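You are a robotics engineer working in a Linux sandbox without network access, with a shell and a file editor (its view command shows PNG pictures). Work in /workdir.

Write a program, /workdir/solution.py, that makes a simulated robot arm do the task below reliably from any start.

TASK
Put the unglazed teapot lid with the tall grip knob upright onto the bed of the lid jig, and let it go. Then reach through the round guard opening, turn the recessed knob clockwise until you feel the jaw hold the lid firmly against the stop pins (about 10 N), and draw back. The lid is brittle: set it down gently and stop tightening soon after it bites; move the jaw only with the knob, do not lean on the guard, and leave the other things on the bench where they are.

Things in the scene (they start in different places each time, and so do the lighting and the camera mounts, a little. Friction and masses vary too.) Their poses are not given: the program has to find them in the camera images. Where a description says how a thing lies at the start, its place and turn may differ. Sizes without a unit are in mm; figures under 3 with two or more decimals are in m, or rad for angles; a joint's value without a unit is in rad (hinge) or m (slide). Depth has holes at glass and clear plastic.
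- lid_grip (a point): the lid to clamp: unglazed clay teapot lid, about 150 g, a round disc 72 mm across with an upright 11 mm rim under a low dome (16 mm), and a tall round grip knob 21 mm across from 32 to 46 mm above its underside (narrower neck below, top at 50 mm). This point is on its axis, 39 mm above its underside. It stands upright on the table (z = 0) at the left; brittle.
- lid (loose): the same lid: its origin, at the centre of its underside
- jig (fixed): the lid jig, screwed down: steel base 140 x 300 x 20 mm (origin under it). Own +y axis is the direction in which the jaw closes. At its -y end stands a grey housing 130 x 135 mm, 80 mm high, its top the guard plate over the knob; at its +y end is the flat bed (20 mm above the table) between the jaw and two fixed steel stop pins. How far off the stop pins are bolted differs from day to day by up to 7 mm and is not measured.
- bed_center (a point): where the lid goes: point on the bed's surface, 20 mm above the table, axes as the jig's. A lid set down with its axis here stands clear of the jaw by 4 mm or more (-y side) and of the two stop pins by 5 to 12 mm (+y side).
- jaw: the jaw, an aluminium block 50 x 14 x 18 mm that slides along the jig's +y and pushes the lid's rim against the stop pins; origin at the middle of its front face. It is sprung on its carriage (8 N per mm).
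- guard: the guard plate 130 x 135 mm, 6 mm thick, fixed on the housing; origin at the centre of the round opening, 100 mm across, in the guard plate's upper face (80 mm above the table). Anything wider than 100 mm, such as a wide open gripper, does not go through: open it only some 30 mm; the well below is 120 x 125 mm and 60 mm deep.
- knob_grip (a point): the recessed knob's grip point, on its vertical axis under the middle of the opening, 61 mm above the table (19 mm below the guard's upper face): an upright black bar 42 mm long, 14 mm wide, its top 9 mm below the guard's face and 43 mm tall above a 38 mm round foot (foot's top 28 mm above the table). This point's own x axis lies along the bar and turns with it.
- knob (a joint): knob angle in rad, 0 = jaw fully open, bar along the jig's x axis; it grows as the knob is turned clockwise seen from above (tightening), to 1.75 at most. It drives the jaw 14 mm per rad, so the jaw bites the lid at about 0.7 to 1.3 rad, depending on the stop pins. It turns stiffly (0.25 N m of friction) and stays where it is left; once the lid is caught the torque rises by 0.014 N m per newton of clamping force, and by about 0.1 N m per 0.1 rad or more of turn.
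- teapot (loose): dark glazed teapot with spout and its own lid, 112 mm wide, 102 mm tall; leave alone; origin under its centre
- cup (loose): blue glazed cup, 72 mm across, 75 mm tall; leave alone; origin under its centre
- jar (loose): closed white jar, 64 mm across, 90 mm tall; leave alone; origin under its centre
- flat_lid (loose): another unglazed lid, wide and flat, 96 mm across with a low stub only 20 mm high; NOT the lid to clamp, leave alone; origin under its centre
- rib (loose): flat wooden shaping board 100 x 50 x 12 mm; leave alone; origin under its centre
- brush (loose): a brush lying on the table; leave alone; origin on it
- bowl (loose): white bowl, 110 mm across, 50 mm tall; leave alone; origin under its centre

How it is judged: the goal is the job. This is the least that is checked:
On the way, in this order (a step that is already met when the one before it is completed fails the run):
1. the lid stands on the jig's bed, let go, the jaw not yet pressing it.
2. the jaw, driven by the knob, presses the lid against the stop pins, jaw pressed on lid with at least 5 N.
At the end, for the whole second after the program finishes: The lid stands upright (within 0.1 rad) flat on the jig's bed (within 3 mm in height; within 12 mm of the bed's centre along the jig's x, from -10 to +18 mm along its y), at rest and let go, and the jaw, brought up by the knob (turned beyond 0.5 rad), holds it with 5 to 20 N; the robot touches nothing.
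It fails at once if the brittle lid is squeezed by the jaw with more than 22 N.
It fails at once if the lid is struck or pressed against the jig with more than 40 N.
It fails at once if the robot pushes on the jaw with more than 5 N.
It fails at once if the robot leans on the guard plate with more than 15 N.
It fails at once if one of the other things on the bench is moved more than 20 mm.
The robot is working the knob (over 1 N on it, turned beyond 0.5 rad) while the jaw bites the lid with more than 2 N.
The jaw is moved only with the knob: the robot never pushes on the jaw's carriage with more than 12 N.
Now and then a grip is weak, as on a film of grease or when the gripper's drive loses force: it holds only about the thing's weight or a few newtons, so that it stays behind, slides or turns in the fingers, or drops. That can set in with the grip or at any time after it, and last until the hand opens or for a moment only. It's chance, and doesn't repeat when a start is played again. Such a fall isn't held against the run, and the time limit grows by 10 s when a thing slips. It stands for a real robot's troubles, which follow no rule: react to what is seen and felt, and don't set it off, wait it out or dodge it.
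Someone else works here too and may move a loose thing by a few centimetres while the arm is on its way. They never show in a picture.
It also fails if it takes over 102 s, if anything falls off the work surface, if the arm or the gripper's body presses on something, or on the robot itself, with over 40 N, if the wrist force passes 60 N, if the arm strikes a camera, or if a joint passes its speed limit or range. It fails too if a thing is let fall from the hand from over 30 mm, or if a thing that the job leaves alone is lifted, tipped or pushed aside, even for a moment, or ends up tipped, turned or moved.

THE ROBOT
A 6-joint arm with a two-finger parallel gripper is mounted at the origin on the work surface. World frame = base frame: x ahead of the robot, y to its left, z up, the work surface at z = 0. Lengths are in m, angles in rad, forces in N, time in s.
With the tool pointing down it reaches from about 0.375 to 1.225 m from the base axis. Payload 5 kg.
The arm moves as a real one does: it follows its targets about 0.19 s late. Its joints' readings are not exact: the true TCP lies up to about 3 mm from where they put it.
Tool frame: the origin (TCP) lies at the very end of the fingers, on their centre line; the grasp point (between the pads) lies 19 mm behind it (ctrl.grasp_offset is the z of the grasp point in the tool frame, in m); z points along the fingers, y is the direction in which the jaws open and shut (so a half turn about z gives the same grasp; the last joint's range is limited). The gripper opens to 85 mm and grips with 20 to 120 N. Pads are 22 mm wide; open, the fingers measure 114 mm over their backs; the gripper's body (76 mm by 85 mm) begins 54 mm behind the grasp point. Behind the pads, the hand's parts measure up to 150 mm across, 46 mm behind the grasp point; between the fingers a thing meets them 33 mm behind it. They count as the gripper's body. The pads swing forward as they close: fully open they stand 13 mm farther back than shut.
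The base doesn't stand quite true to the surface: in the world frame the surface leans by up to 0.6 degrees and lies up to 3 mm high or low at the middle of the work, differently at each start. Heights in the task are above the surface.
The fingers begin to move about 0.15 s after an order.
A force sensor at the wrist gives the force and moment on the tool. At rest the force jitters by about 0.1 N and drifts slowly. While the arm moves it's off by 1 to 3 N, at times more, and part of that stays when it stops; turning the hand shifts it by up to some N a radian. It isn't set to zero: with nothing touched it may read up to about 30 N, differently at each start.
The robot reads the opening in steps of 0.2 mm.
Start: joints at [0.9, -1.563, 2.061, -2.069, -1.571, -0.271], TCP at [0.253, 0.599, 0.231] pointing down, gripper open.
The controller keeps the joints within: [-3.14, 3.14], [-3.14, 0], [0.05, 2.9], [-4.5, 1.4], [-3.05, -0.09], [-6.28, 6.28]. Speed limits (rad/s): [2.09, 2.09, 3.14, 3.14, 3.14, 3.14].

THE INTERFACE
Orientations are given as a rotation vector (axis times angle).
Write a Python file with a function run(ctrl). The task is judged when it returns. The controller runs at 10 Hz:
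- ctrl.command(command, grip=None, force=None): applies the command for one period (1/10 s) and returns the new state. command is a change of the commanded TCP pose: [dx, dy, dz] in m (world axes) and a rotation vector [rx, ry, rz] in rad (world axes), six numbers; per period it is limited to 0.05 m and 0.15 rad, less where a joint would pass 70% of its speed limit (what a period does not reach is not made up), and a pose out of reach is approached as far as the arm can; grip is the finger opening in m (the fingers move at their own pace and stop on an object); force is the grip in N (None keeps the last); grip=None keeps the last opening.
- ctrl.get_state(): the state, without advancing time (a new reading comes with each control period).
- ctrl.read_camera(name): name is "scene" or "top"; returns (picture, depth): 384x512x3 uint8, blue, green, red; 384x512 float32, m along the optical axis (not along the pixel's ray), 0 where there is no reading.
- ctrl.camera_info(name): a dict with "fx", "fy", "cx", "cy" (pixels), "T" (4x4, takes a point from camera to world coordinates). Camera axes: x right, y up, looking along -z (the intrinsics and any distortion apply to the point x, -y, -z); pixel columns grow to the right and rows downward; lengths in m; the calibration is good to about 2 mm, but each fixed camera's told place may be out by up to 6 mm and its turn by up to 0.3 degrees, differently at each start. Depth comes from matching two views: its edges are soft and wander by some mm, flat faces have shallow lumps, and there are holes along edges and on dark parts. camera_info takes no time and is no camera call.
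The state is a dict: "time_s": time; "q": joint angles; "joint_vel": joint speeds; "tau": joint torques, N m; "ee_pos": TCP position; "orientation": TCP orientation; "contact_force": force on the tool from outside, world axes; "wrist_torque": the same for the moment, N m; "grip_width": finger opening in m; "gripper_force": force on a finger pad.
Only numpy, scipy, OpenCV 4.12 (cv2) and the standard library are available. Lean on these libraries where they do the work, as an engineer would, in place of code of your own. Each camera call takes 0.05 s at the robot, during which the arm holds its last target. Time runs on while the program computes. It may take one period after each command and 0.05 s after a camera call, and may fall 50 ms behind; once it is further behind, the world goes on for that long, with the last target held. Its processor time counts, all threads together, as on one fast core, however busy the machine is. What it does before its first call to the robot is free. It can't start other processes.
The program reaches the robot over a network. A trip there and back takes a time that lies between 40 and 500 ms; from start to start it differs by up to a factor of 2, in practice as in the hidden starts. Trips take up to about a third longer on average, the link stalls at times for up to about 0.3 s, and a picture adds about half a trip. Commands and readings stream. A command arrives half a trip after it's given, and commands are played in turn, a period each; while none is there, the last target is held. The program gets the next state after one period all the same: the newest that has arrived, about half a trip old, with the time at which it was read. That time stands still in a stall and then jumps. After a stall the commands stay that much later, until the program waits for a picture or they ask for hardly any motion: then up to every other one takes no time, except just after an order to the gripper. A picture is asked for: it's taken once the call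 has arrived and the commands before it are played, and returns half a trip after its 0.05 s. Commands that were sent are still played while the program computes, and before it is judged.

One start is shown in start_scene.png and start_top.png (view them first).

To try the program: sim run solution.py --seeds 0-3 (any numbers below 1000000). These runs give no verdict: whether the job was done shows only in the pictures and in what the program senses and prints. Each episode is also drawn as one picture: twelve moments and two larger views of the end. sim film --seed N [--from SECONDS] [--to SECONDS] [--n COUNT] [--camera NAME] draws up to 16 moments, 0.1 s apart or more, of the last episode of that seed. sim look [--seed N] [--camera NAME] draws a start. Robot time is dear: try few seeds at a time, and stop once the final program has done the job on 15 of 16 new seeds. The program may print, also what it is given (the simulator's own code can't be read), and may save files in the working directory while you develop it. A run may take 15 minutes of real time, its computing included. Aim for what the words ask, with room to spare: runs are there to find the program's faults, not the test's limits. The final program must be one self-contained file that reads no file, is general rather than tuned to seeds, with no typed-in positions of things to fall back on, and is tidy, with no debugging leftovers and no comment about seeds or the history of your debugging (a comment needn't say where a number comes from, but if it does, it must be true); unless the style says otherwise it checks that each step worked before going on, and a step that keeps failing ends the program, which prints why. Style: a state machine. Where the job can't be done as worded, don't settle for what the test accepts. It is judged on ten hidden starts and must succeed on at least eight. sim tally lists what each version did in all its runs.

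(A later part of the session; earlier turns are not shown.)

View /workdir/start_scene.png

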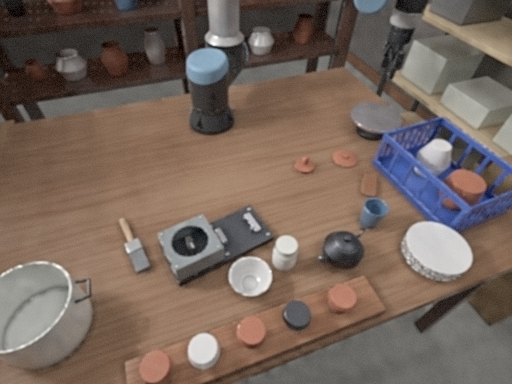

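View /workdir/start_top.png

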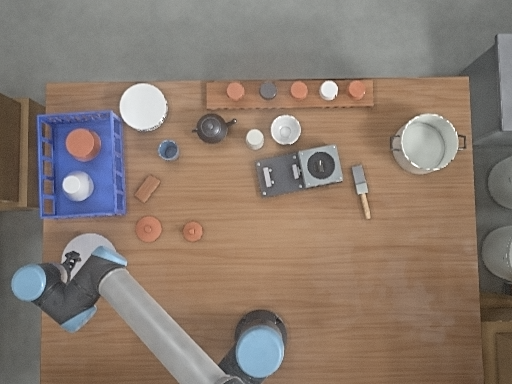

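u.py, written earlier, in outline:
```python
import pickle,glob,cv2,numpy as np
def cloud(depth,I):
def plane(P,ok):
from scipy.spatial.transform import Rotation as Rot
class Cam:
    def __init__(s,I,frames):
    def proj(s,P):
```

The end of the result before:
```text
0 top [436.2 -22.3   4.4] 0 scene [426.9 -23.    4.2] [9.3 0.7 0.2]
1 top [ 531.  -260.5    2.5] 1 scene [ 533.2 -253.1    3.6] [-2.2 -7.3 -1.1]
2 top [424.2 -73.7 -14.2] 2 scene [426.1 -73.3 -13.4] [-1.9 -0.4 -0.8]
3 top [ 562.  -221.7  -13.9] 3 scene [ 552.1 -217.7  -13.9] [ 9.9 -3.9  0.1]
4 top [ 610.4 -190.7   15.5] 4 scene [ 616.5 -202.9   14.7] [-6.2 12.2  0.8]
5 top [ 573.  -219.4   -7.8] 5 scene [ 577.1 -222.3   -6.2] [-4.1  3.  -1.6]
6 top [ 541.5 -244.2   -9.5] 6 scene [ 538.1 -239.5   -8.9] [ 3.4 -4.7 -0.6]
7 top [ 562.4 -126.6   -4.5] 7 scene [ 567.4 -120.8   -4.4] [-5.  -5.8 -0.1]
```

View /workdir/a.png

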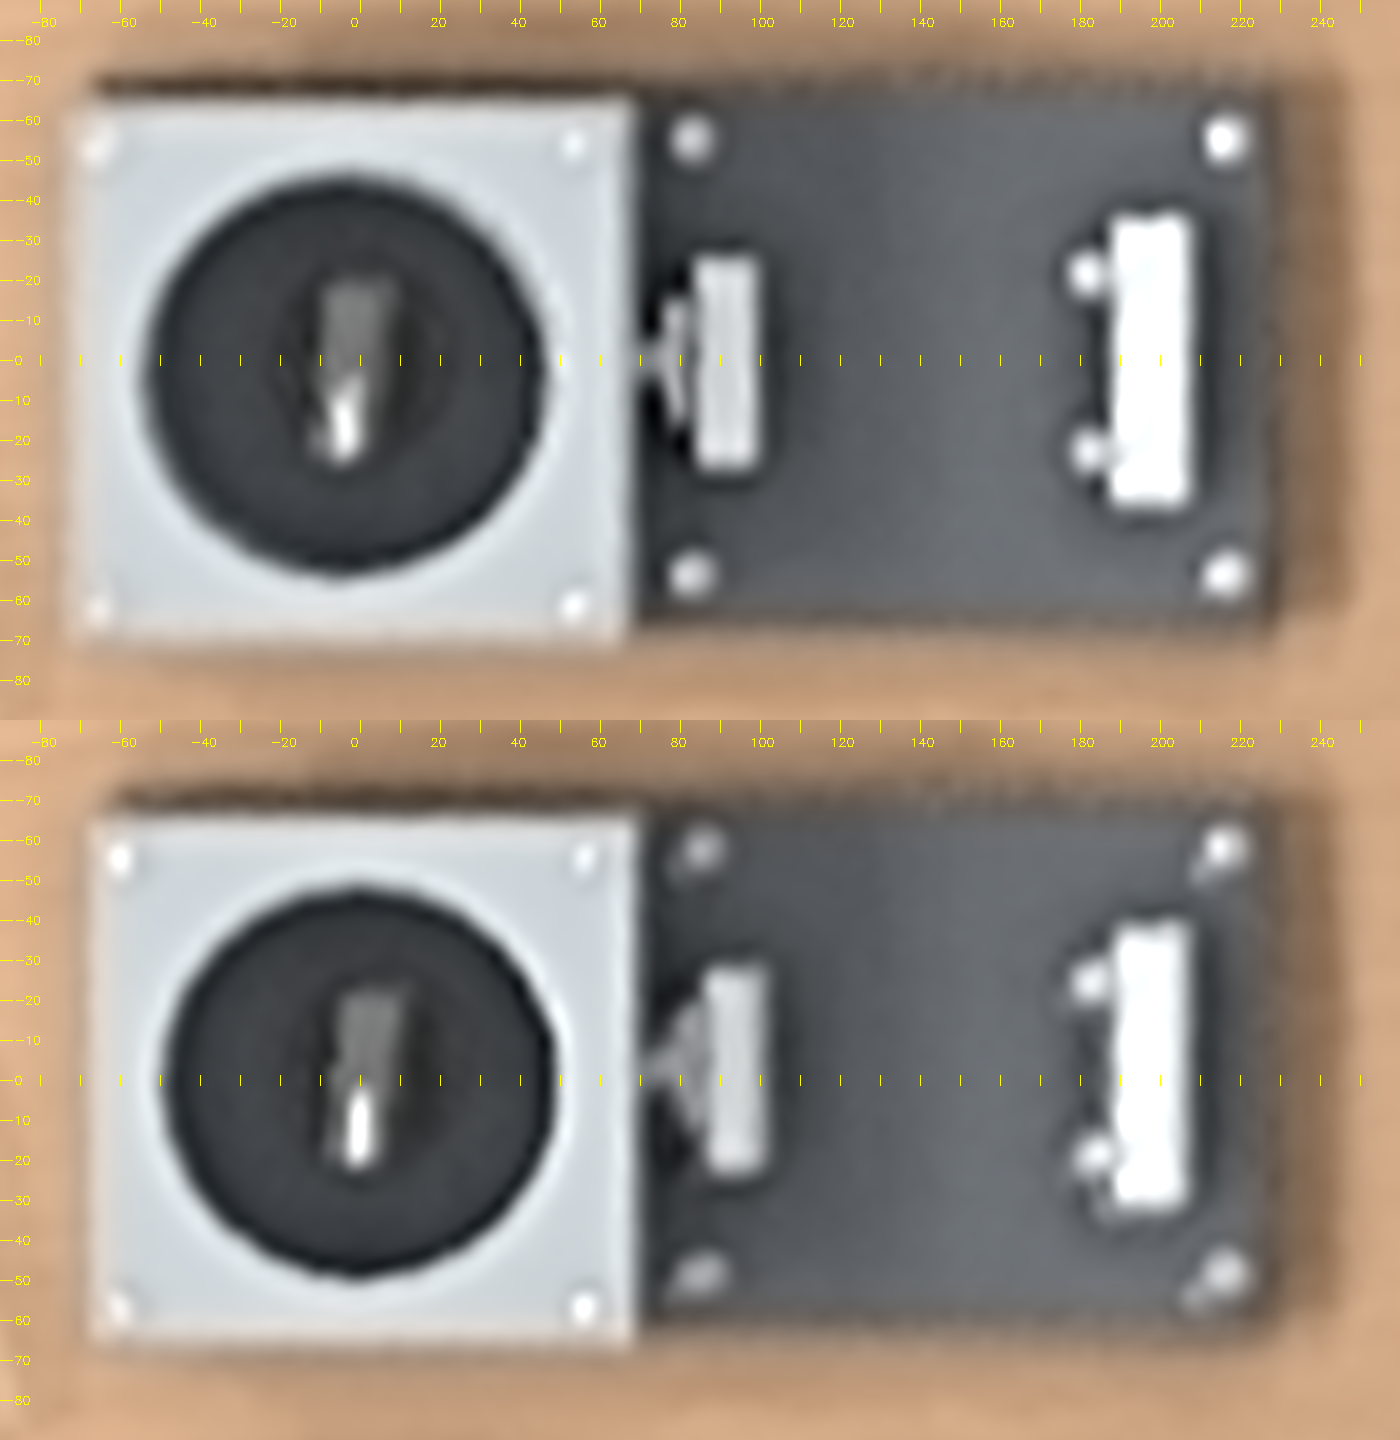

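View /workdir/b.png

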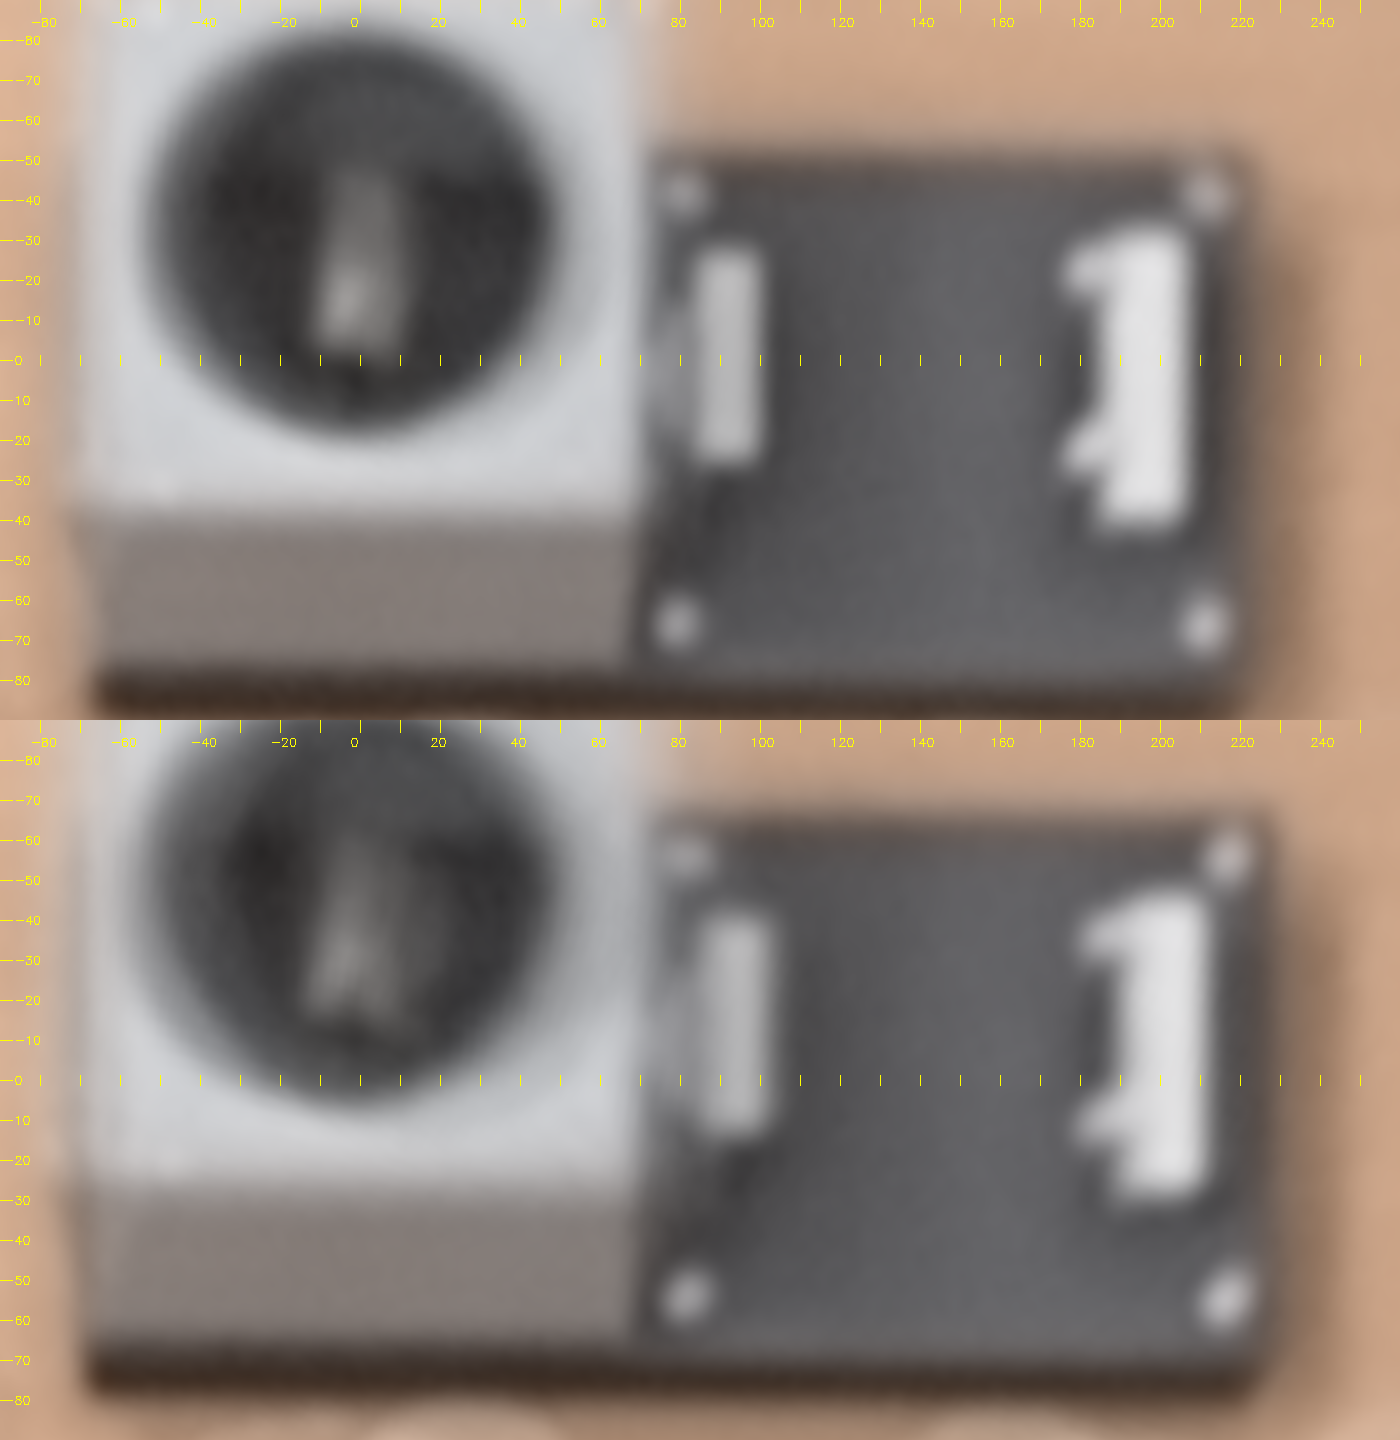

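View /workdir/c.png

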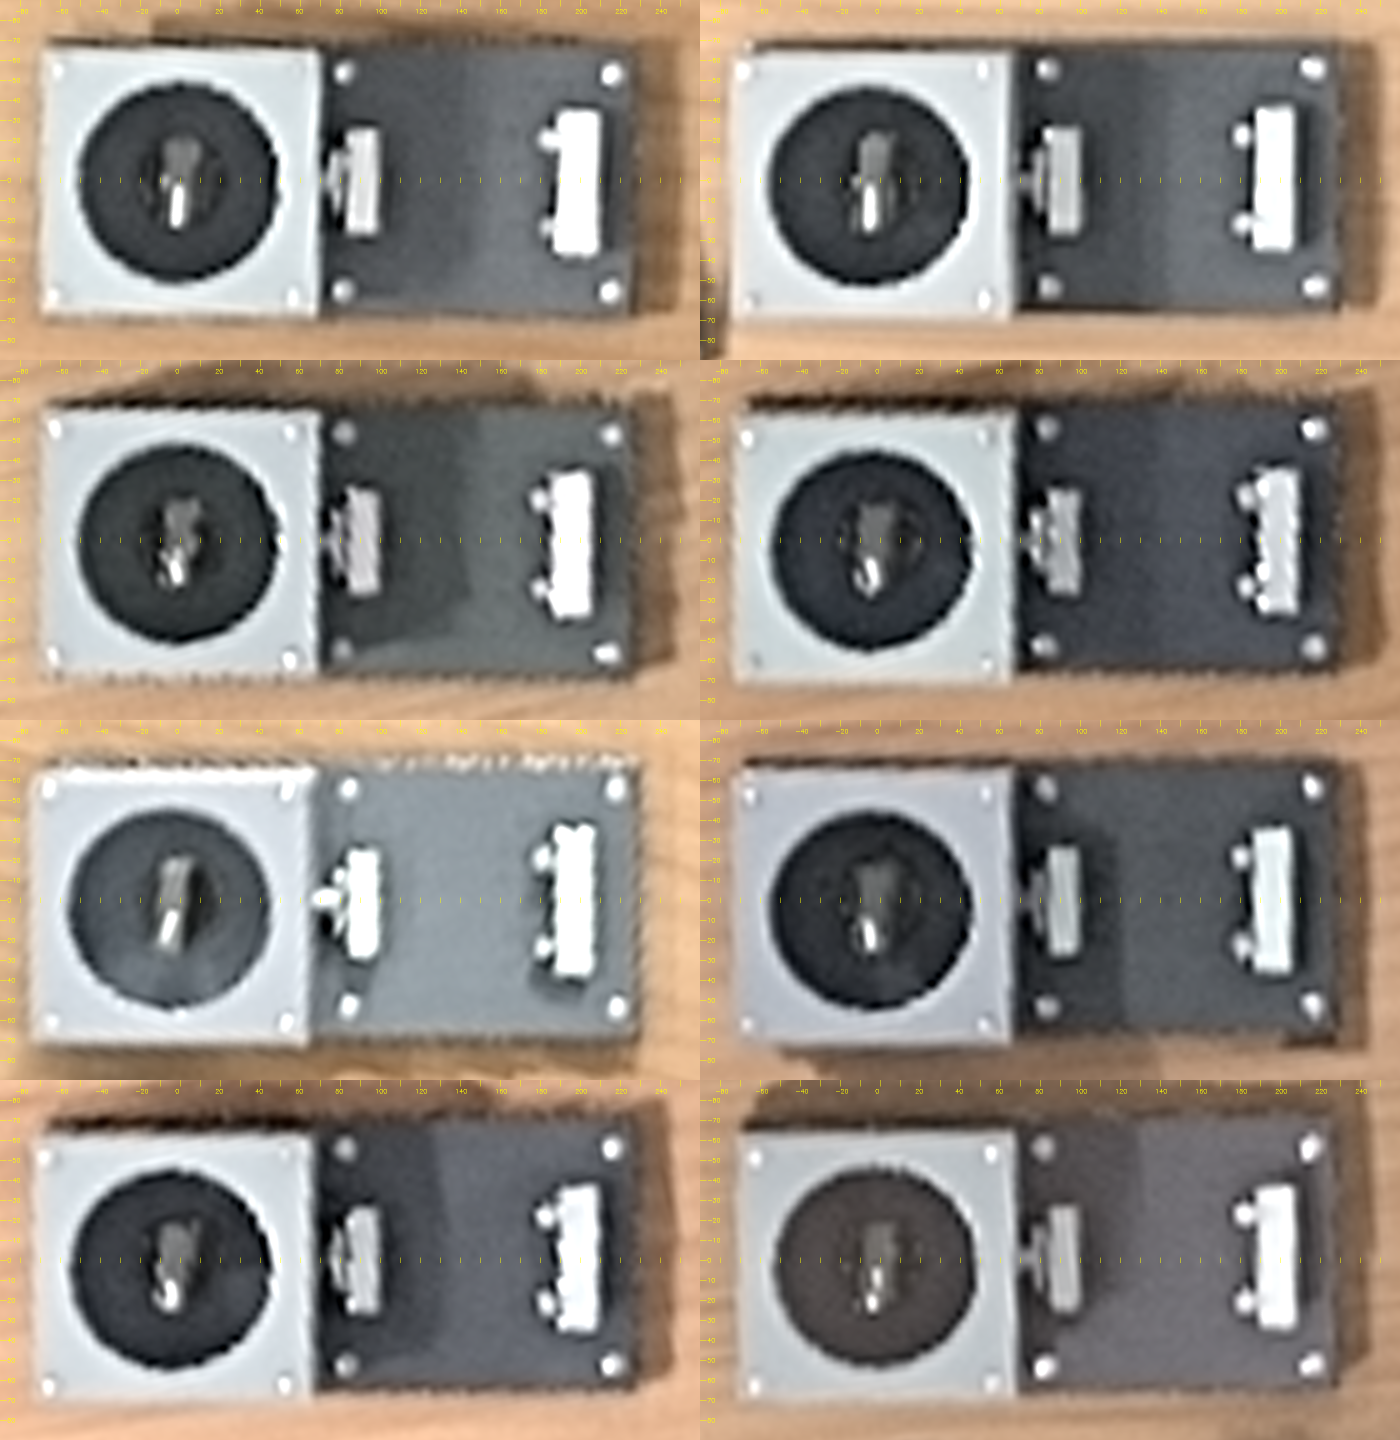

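```bash
cd /workdir; cat > v.py <<'E'
from u import *
rows=[]
for k,d in enumerate(D):
  r=[]
  for n in('top','scene'):
    C=Cam(d[n+'_info'],d[n][:1]);P=C.P
    m=(abs(P[...,2])<.004)&(P[...,0]>.3)&(P[...,0]<.75)&(P[...,1]>.1)&(P[...,1]<.45)
    t=np.median(C.im[m],0);v=np.cross(t,[1,1,1]);v/=np.linalg.norm(v)*np.sign(v[2]);c=(C.im@v).astype(np.float32)
    xs=np.arange(.33,.78,.002);ys=np.arange(.1,.5,.002)
    o=C.ortho(c,(0,0,0),.012,xs,ys);print(k,n,t,v.round(2),c[m].std().round(2),np.percentile(o,98).round(1))
    h=C.ortho(P[...,2].astype(np.float32),(0,0,0),.012,xs,ys,cv2.INTER_NEAREST)
    r+=[np.clip(C.ortho(C.im,(0,0,0),.012,xs,ys),0,255).astype(np.uint8),cv2.applyColorMap(np.clip(o*8+60,0,255).astype(np.uint8),cv2.COLORMAP_TURBO),cv2.applyColorMap(np.clip(h*3500+30,0,255).astype(np.uint8),cv2.COLORMAP_TURBO)]
  rows.append(np.hstack(r))
cv2.imwrite('a.png',np.vstack(rows))
E
python3 v.py
```

View /workdir/a.png

```text
0 top [ 96. 126. 159.] [ 0.43 -0.82  0.39] 1.88 11.6
0 scene [ 95. 116. 142.] [ 0.45 -0.81  0.36] 0.86 9.7
1 top [101. 129. 160.] [ 0.43 -0.82  0.39] 1.76 11.2
1 scene [101. 124. 154.] [ 0.46 -0.81  0.35] 0.8 11.6
2 top [ 98. 124. 154.] [ 0.44 -0.82  0.38] 2.44 12.9
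2 scene [101. 123. 151.] [ 0.46 -0.81  0.36] 0.93 11.7
3 top [ 84. 110. 140.] [ 0.44 -0.82  0.38] 1.66 11.9
3 scene [ 99. 121. 153.] [ 0.48 -0.81  0.33] 0.86 10.0
4 top [108. 140. 173.] [ 0.41 -0.82  0.4 ] 2.27 13.4
4 scene [ 97. 119. 148.] [ 0.46 -0.81  0.35] 0.79 9.7
5 top [ 93. 116. 146.] [ 0.46 -0.81  0.35] 1.23 8.6
5 scene [101. 120. 152.] [ 0.51 -0.81  0.3 ] 0.75 15.8
6 top [104. 129. 165.] [ 0.48 -0.81  0.33] 1.57 10.5
6 scene [103. 124. 157.] [ 0.49 -0.81  0.31] 1.09 13.1
7 top [ 88. 112. 140.] [ 0.44 -0.82  0.38] 1.68 13.0
7 scene [ 94. 114. 145.] [ 0.49 -0.81  0.32] 1.01 13.3
```

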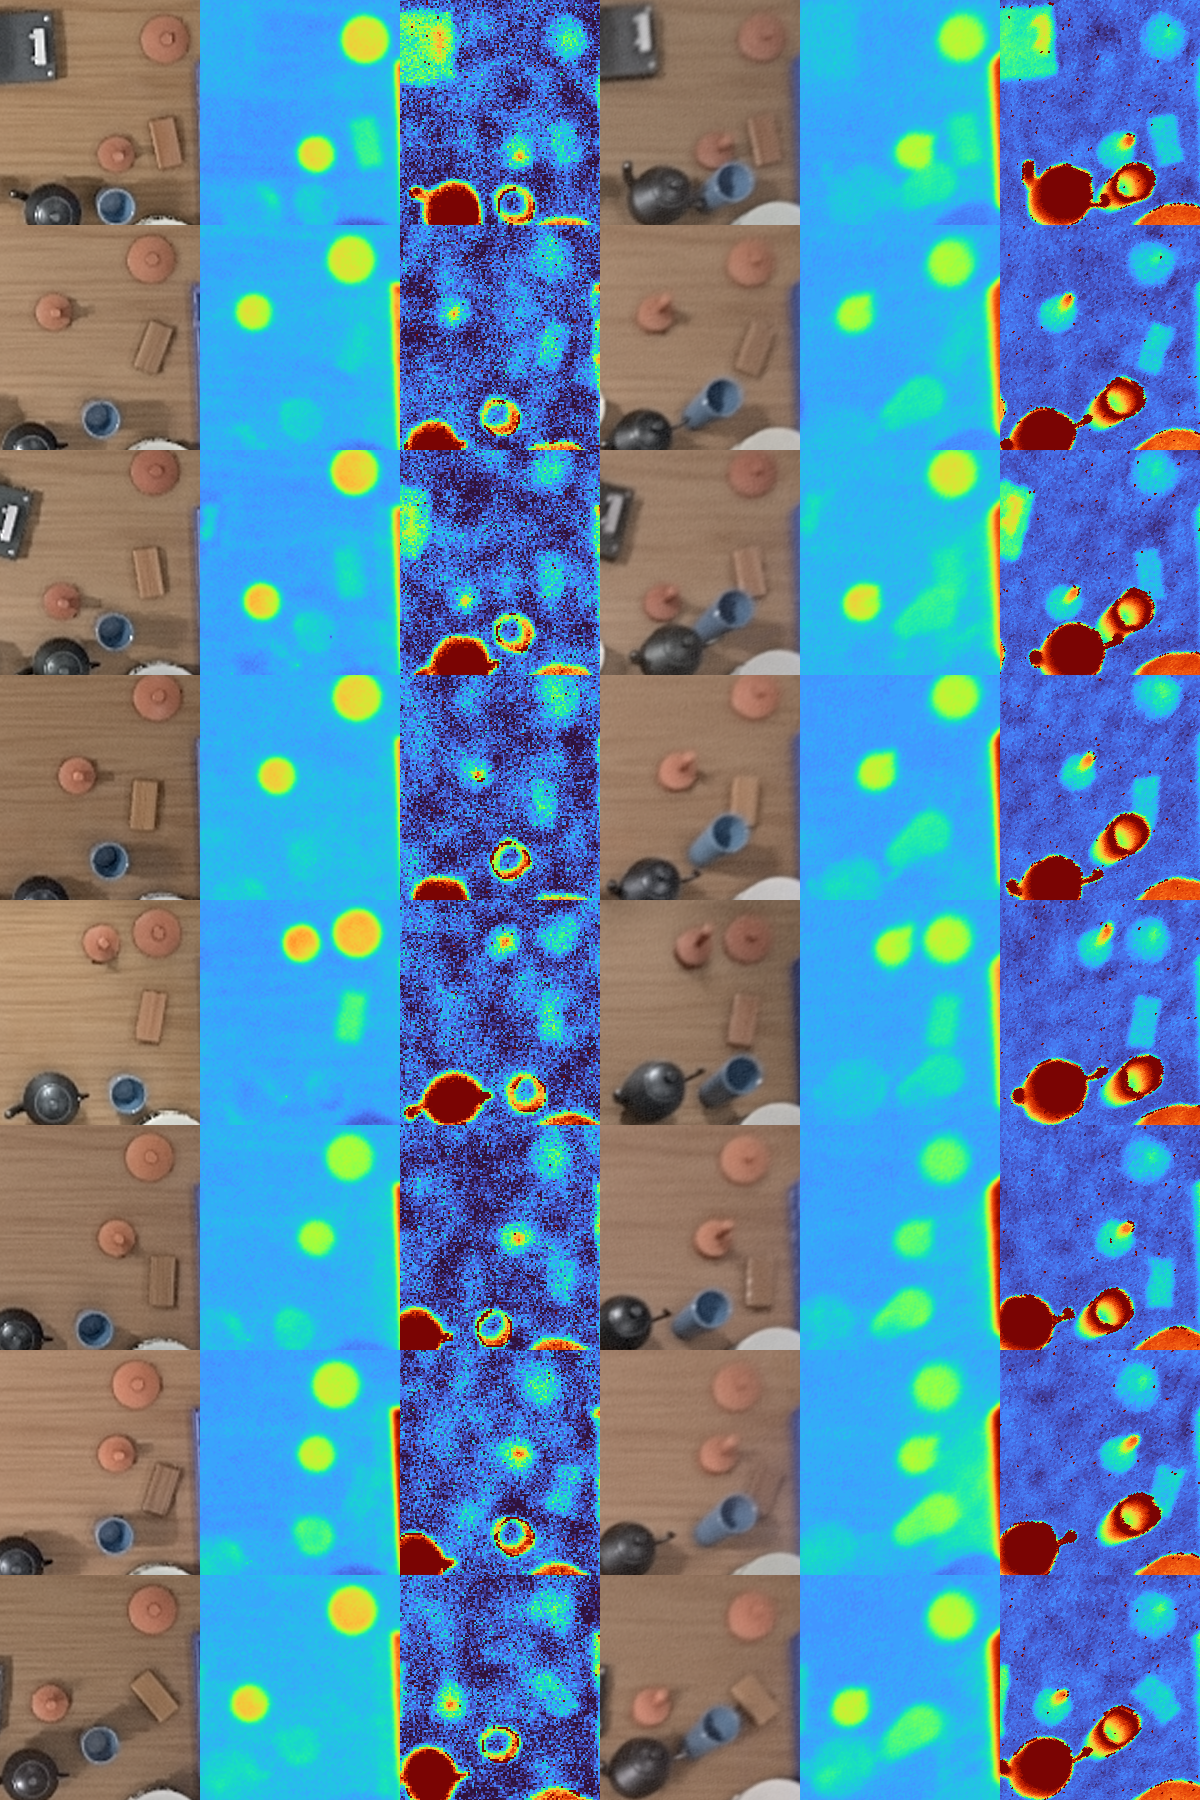

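```bash
cd /workdir; cat > p1.py <<'E'
"""Set the teapot lid on the lid jig and clamp it with the recessed knob.

Units are m, rad, N and s. Each camera's measurements stay in that camera's own
table frame (z = height above the bench). The lid, once centred in the fingers,
is the marker that ties those frames to the hand.
"""
import cv2
import numpy as np
from scipy import ndimage
from scipy.optimize import least_squares
from scipy.spatial.transform import Rotation

DT = 0.1

# Lid: radius, rim height, mean height of the dome, width of the grip knob.
LID_R, LID_RIM, LID_DOME, LID_KNOB = 0.036, 0.011, 0.013, 0.021

# Jig: heights above the bench, and places along its axes from the opening's centre.
BED_Z, JAW_Z, BAR_Z, GUARD_Z = 0.020, 0.038, 0.071, 0.080
OPENING_R, BAR_WIDTH = 0.050, 0.014
JAW_Y, BED_Y, STOP_Y = 0.099, 0.141, 0.197
SCREWS = [(x, y) for x in (-0.055, 0.055) for y in (0.083, 0.216)]

# The stretch of bench in front of the robot that is searched.
SEARCH_X, SEARCH_Y, CELL = (0.25, 0.95), (-0.55, 0.60), 0.003


class Failure(Exception):
    """The job cannot be carried on."""


def turned(xy, angle):
    """Plane vectors turned about z."""
    c, s = np.cos(angle), np.sin(angle)
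    return np.asarray(xy) @ np.array([[c, s], [-s, c]])


def on_jig(jig, xy):
    """Table coordinates of points given in the frame of jig = (x, y, yaw)."""
    return jig[:2] + turned(xy, jig[2])


def at_height(xy, z):
    xy = np.asarray(xy)
    return np.concatenate([xy, np.broadcast_to(z, xy.shape[:-1])[..., None]], axis=-1)


def directions(angles):
    return np.stack([np.cos(angles), np.sin(angles)], axis=-1)


def ring_kernel(inner, outer):
    radius = np.hypot(*np.mgrid[-22:23, -22:23]) * CELL
    ring = ((radius >= inner) & (radius < outer)).astype(np.float32)
    return ring / ring.sum()


# ---------------------------------------------------------------- vision

class Camera:
    """A fixed camera and its latest picture, levelled to the bench it sees."""

    def __init__(self, ctrl, name):
        self.ctrl, self.name = ctrl, name
        info = ctrl.camera_info(name)
        self.focal = np.array([info["fx"], -info["fy"]])
        self.centre = np.array([info["cx"], info["cy"]])
        self.pose = np.array(info["T"])
        self.plane = None

    def look(self, frames=1):
        pictures, depths = zip(*(self.ctrl.read_camera(self.name) for _ in range(frames)))
        self.picture = np.mean(pictures, axis=0, dtype=np.float32)
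        readings = np.count_nonzero(depths, axis=0)
        depth = np.where(readings > 0, np.sum(depths, axis=0) / np.maximum(readings, 1), np.nan)
        rows, cols = np.indices(depth.shape)
        rays = (np.dstack([cols, rows]) - self.centre) / self.focal
        local = at_height(rays, -1.0) * depth[..., None]
        if self.plane is None:
            self._level(local @ self.pose[:3, :3].T + self.pose[:3, 3])
        self.cloud = local @ self.pose[:3, :3].T + self.pose[:3, 3]
        self.grey = self.picture.mean(axis=2)
        self.warmth = self.picture[..., 2] - self.picture[..., 0]
        self.clay = np.clip(np.minimum(self.picture @ self.clay_axis, 0.4 * self.warmth), 0, None)

    def _level(self, cloud):
        """Fit the bench's plane, and find the colour axis that is blind to wood and grey."""
        near = (np.abs(cloud[..., 2]) < 0.03) & (np.abs(cloud[..., 0] - 0.5) < 0.3) & (np.abs(cloud[..., 1]) < 0.5)
        points, colours = cloud[near], self.picture[near]
        terms = at_height(points[:, :2], 1.0)
        flat = np.ones(len(points), bool)
        for tolerance in (0.012, 0.008, 0.006, 0.006):
            self.plane = np.linalg.lstsq(terms[flat], points[flat, 2], rcond=None)[0]
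            flat = np.abs(points[:, 2] - terms @ self.plane) < tolerance
        pivot = points[flat].mean(axis=0)
        level = np.eye(4)
        level[:3, :3] = Rotation.from_rotvec([-self.plane[1], self.plane[0], 0]).as_matrix()
        level[:3, 3] = pivot * [1, 1, 0] - level[:3, :3] @ pivot
        self.pose = level @ self.pose
        axis = np.cross(np.median(colours[flat], axis=0), np.ones(3))
        self.clay_axis = (axis / np.linalg.norm(axis) * np.sign(axis[2])).astype(np.float32)

    def sample(self, image, points, order=1):
        """Values of an image where the given table points are seen."""
        local = (points - self.pose[:3, 3]) @ self.pose[:3, :3]
        pixels = self.centre + self.focal * local[..., :2] / -local[..., 2:]
        return ndimage.map_coordinates(image, [pixels[..., 1], pixels[..., 0]], order=order, mode="nearest")

    def edge_offsets(self, image, points, normals, reach):
        """Distance along each normal to the steepest fall in the image, and its steepness."""
        steps = np.arange(-reach - 0.003, reach + 0.00301, 0.00025)
        lines = points[:, None] + steps[:, None] * at_height(normals, 0.0)[:, None]
        fall = -ndimage.gaussian_filter1d(self.sample(image, lines), 6, axis=1, order=1, mode="nearest")
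        fall[:, np.abs(steps) > reach] = 0
        return steps[fall.argmax(axis=1)], fall.max(axis=1)

    def heights_near(self, xy, inner, outer):
        radius = np.hypot(self.cloud[..., 0] - xy[0], self.cloud[..., 1] - xy[1])
        return self.cloud[..., 2][(radius >= inner) & (radius < outer)]


def grid(x_range, y_range):
    return np.dstack(np.meshgrid(np.arange(*x_range, CELL), np.arange(*y_range, CELL), indexing="ij"))


def jig_outline():
    """Points on the jig's bright parts' edges, their outward normals, and which are on the jaw's faces."""
    around = directions(np.linspace(0, 2 * np.pi, 32, endpoint=False))
    parts = [(at_height(OPENING_R * around, GUARD_Z), -around, False)]
    for screw in SCREWS:
        parts.append((at_height(screw + 0.005 * around[::4], BED_Z + 0.002), around[::4], False))
    for side in (-1, 1):
        ends = [(side * 0.025, JAW_Y - y, JAW_Z) for y in np.linspace(0.004, 0.010, 4)]
        parts.append((ends, [(side, 0)] * 4, False))
    face = [(x, JAW_Y, JAW_Z) for x in np.linspace(-0.018, 0.018, 7)]
    parts.append((face, [(0, 1)] * 7, True))
    return (np.vstack([p[0] for p in parts]), np.vstack([p[1] for p in parts]),
            np.concatenate([[p[2]] * len(p[0]) for p in parts]))


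def find_jig(cam):
    """(x, y, yaw) of the guard's opening and the y of the jaw's face, or None."""
    cells = grid(SEARCH_X, SEARCH_Y)
    plate, well = ring_kernel(0.054, 0.063), ring_kernel(0.028, 0.045)
    raised = np.abs(cam.sample(cam.cloud[..., 2], at_height(cells, GUARD_Z), 0) - GUARD_Z) < 0.015
    score = (cv2.filter2D(raised.astype(np.float32), -1, plate)
             * cv2.filter2D(cam.sample(cam.grey, at_height(cells, GUARD_Z)), -1, plate - well))
    if score.max() < 10:
        return None
    centre = cells[np.unravel_index(score.argmax(), score.shape)]

    # The bed is the grey slab that runs out from one side of the housing.
    yaws = np.radians(np.arange(-180, 180))
    slab = grid((-0.066, 0.067), (0.11, 0.22))[::2, ::2].reshape(-1, 2)
    spots = at_height(np.array([centre + turned(slab, yaw) for yaw in yaws]), BED_Z)
    is_bed = ((np.abs(cam.sample(cam.cloud[..., 2], spots, 0) - BED_Z - 0.005) < 0.017)
              & (cam.sample(cam.warmth, spots) < 20))
    cover = ndimage.gaussian_filter1d(is_bed.mean(axis=1), 2, mode="wrap")
    if cover.max() < 0.45:
        return None
    fit = np.array([*centre, yaws[cover.argmax()], 0.0])

    points, normals, on_face = jig_outline()

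    def placed(p):
        return on_jig(p[:3], points[:, :2] + np.outer(on_face, [0, p[3]]))

    for reach in (0.008, 0.006, 0.004, 0.003):
        outward = turned(normals, fit[2])
        offsets, _ = cam.edge_offsets(cam.grey, at_height(placed(fit), points[:, 2]), outward, reach)
        seen = placed(fit) + offsets[:, None] * outward
        fit = least_squares(lambda p: 1e3 * np.sum((placed(p) - seen) * outward, axis=1), fit,
                            loss="soft_l1", x_scale=[1, 1, 8, 1]).x
    return fit[:3], JAW_Y + fit[3]


def find_bar_angle(cam, jig):
    """Knob angle, from the white mark along the +x half of the bar."""
    angles = np.arange(-0.3, 1.9, 0.01)
    rays = directions(-angles)[:, None] * np.linspace(0.008, 0.019, 6)[:, None]
    return angles[cam.sample(cam.grey, at_height(on_jig(jig, rays), BAR_Z), 3).mean(axis=1).argmax()]


def fit_lid(cam, xy, base, image):
    """Refine the lid's axis from the unhidden part of its outline, its underside being at height base."""
    outward = directions(np.linspace(0, 2 * np.pi, 48, endpoint=False))
    sight = cam.pose[:2, 3] - xy
    facing = outward @ sight / np.linalg.norm(sight)
    z = base + LID_RIM * np.clip(0.5 - 2 * facing, 0, 1)
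    for reach in (0.010, 0.006, 0.005):
        rim = xy + LID_R * outward
        across = np.array([at_height(rim + d * outward, z) for d in (-0.006, 0, 0.006)])
        hidden = (cam.sample(cam.cloud[..., 2], across, 0) > base + 0.028).any(axis=0)
        offsets, steepness = cam.edge_offsets(image, at_height(rim, z), outward, reach)
        use = ~hidden & (steepness > 0.4 * np.percentile(steepness, 80))
        if use.sum() < 12:
            return None
        fit = least_squares(lambda p: at_height(outward[use], 1.0) @ p - 1e3 * offsets[use], np.zeros(3),
                            loss="soft_l1")
        xy = xy + 1e-3 * fit.x[:2]
    return xy


def lid_candidates(cam, base, near=None, within=0.0):
    """Places where a clay disc of the lid's size shows at about this height, likeliest first."""
    if near is None:
        cells = grid(SEARCH_X, SEARCH_Y)
    else:
        cells = grid(*[(c - within - 0.05, c + within + 0.05) for c in near])
    clay = cam.sample(cam.clay, at_height(cells, base + LID_RIM / 2))
    score = cv2.filter2D(clay, -1, ring_kernel(0, 0.033) - ring_kernel(0.039, 0.048))
    peaks = (score == ndimage.maximum_filter(score, 15)) & (score > 2.0)
    if near is not None:
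        peaks &= np.linalg.norm(cells - near, axis=2) < within
    return cells[peaks][np.argsort(-score[peaks])][:10]


def lid_base_height(cam, xy):
    """Height of the lid's underside, from the depth on its dome."""
    dome = cam.heights_near(xy, 0.016, 0.030)
    if len(dome) < 15:
        return np.nan
    return np.median(dome[dome < np.percentile(dome, 20) + 0.015]) - LID_DOME


def find_lid(cam, near=None, within=0.0):
    """(x, y, underside height) of the tall-knobbed lid standing on the bench or the jig, or None."""
    for level in (0.0, BED_Z + 0.005):
        for xy in lid_candidates(cam, level, near, within):
            base = lid_base_height(cam, xy)
            if not -0.012 < base - level < 0.013:
                continue
            knob = cam.heights_near(xy, 0, 0.016) - base
            if np.count_nonzero((knob > 0.030) & (knob < 0.060)) < 4:
                continue
            base = 0.0 if level == 0 else base
            xy = fit_lid(cam, xy, base, cam.clay)
            if xy is not None:
                return at_height(xy, base)
    return None
E
cat > t1.py <<'E'
from p1 import *
from u import D
import time
class Fake:
    def __init__(s,d): s.d=d;s.i=0
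    def camera_info(s,n): return s.d[n+'_info']
    def read_camera(s,n): s.i+=1;return s.d[n][s.i%4]
np.set_printoptions(precision=1,suppress=True,linewidth=200)
for k,d in enumerate(D):
  f=Fake(d)
  for rep in range(2):
    R=[];t=time.process_time()
    for n in('top','scene'):
        c=Camera(f,n);c.look(1);j,jy=find_jig(c);l=find_lid(c)
        R.append(np.r_[j*[1e3,1e3,57.3],jy*1e3,find_bar_angle(c,j)*57.3,l*1e3])
    f.i+=1
    print(k,R[0],R[1][3:5],R[0]-R[1],round(time.process_time()-t,2))
E
OMP_NUM_THREADS=1 python3 t1.py
```

```text
0 [436.6 -22.5   4.   99.    4.  638.4 332.    0. ] [99.6  8.6] [10.4  0.   0.1 -0.6 -4.6 11.1 -1.   0. ] 1.49
0 [436.6 -22.6   4.   99.    4.  638.9 332.3   0. ] [99.2  8. ] [10.6 -0.1  0.1 -0.2 -4.  11.4  0.3  0. ] 0.94
1 [ 531.6 -260.5    2.8   99.7    3.4  503.2  207.3    0. ] [100.    2.9] [-1.1 -7.  -0.1 -0.3  0.6  2.  -8.   0. ] 0.88
1 [ 531.6 -260.5    2.8   99.6    3.4  503.8  207.7    0. ] [99.6  3.4] [-1.3 -7.  -0.1  0.   0.   1.5 -6.2  0. ] 0.72
2 [424.3 -73.9 -14.8  99.4   2.3 632.4 224.6   0. ] [99.8  9.2] [-0.9 -1.3 -0.3 -0.4 -6.9  2.1 -3.   0. ] 0.84
2 [424.2 -74.  -14.8  99.2   2.9 632.7 224.3   0. ] [100.6   6.9] [-0.3 -1.  -0.1 -1.4 -4.   1.2 -3.5  0. ] 0.8
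3 [ 562.5 -221.8  -13.8   99.1    0.6  530.3  254.2    0. ] [100.2   5.2] [10.7 -3.8  0.2 -1.1 -4.6 12.1 -2.5  0. ] 0.66
3 [ 562.5 -222.   -13.8   99.2    0.6  530.1  254.3    0. ] [100.5   4.6] [10.8 -4.   0.3 -1.3 -4.  11.6 -3.   0. ] 0.73
4 [ 611.  -189.8   15.6   97.9   13.8  417.   303.2    0. ] [100.    3.4] [-5.  12.6  0.  -2.1 10.3 -0.8 10.7  0. ] 0.77
4 [ 611.1 -189.9   15.7   98.    13.8  416.7  302.8    0. ] [100.2   4. ] [-5.  12.6  0.1 -2.2  9.7 -1.  10.8  0. ] 0.86
5 [ 573.8 -219.8   -7.5   99.4    5.2  556.3  333.2    0. ] [101.    1.7] [-3.2  3.9 -0.3 -1.7  3.4  4.9  1.2  0. ] 0.87
5 [ 573.6 -219.8   -7.5   99.4    4.6  556.1  333.1    0. ] [101.   -1.7] [-3.5  3.8 -0.3 -1.7  6.3  4.6  2.8  0. ] 0.6
6 [ 541.9 -244.8   -9.4   99.4    1.7  536.8  332.3    0. ] [99.9  5.7] [ 4.7 -4.9  0.3 -0.4 -4.   2.5 -7.5  0. ] 0.56
6 [ 541.9 -244.9   -9.4   99.4    1.7  537.6  334.     0. ] [99.8  5.7] [ 4.1 -4.8  0.3 -0.4 -4.   2.5 -6.5  0. ] 0.59
7 [ 562.5 -127.1   -4.3   99.5    5.2  586.5  200.6    0. ] [100.4   2.3] [-4.7 -5.8 -0.1 -0.8  2.9 -2.8 -2.4  0. ] 0.79
7 [ 562.4 -127.1   -4.3   99.6    5.2  586.   200.2    0. ] [100.5   2.3] [-4.6 -5.9 -0.1 -1.   2.9 -4.3 -4.2  0. ] 0.97
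```

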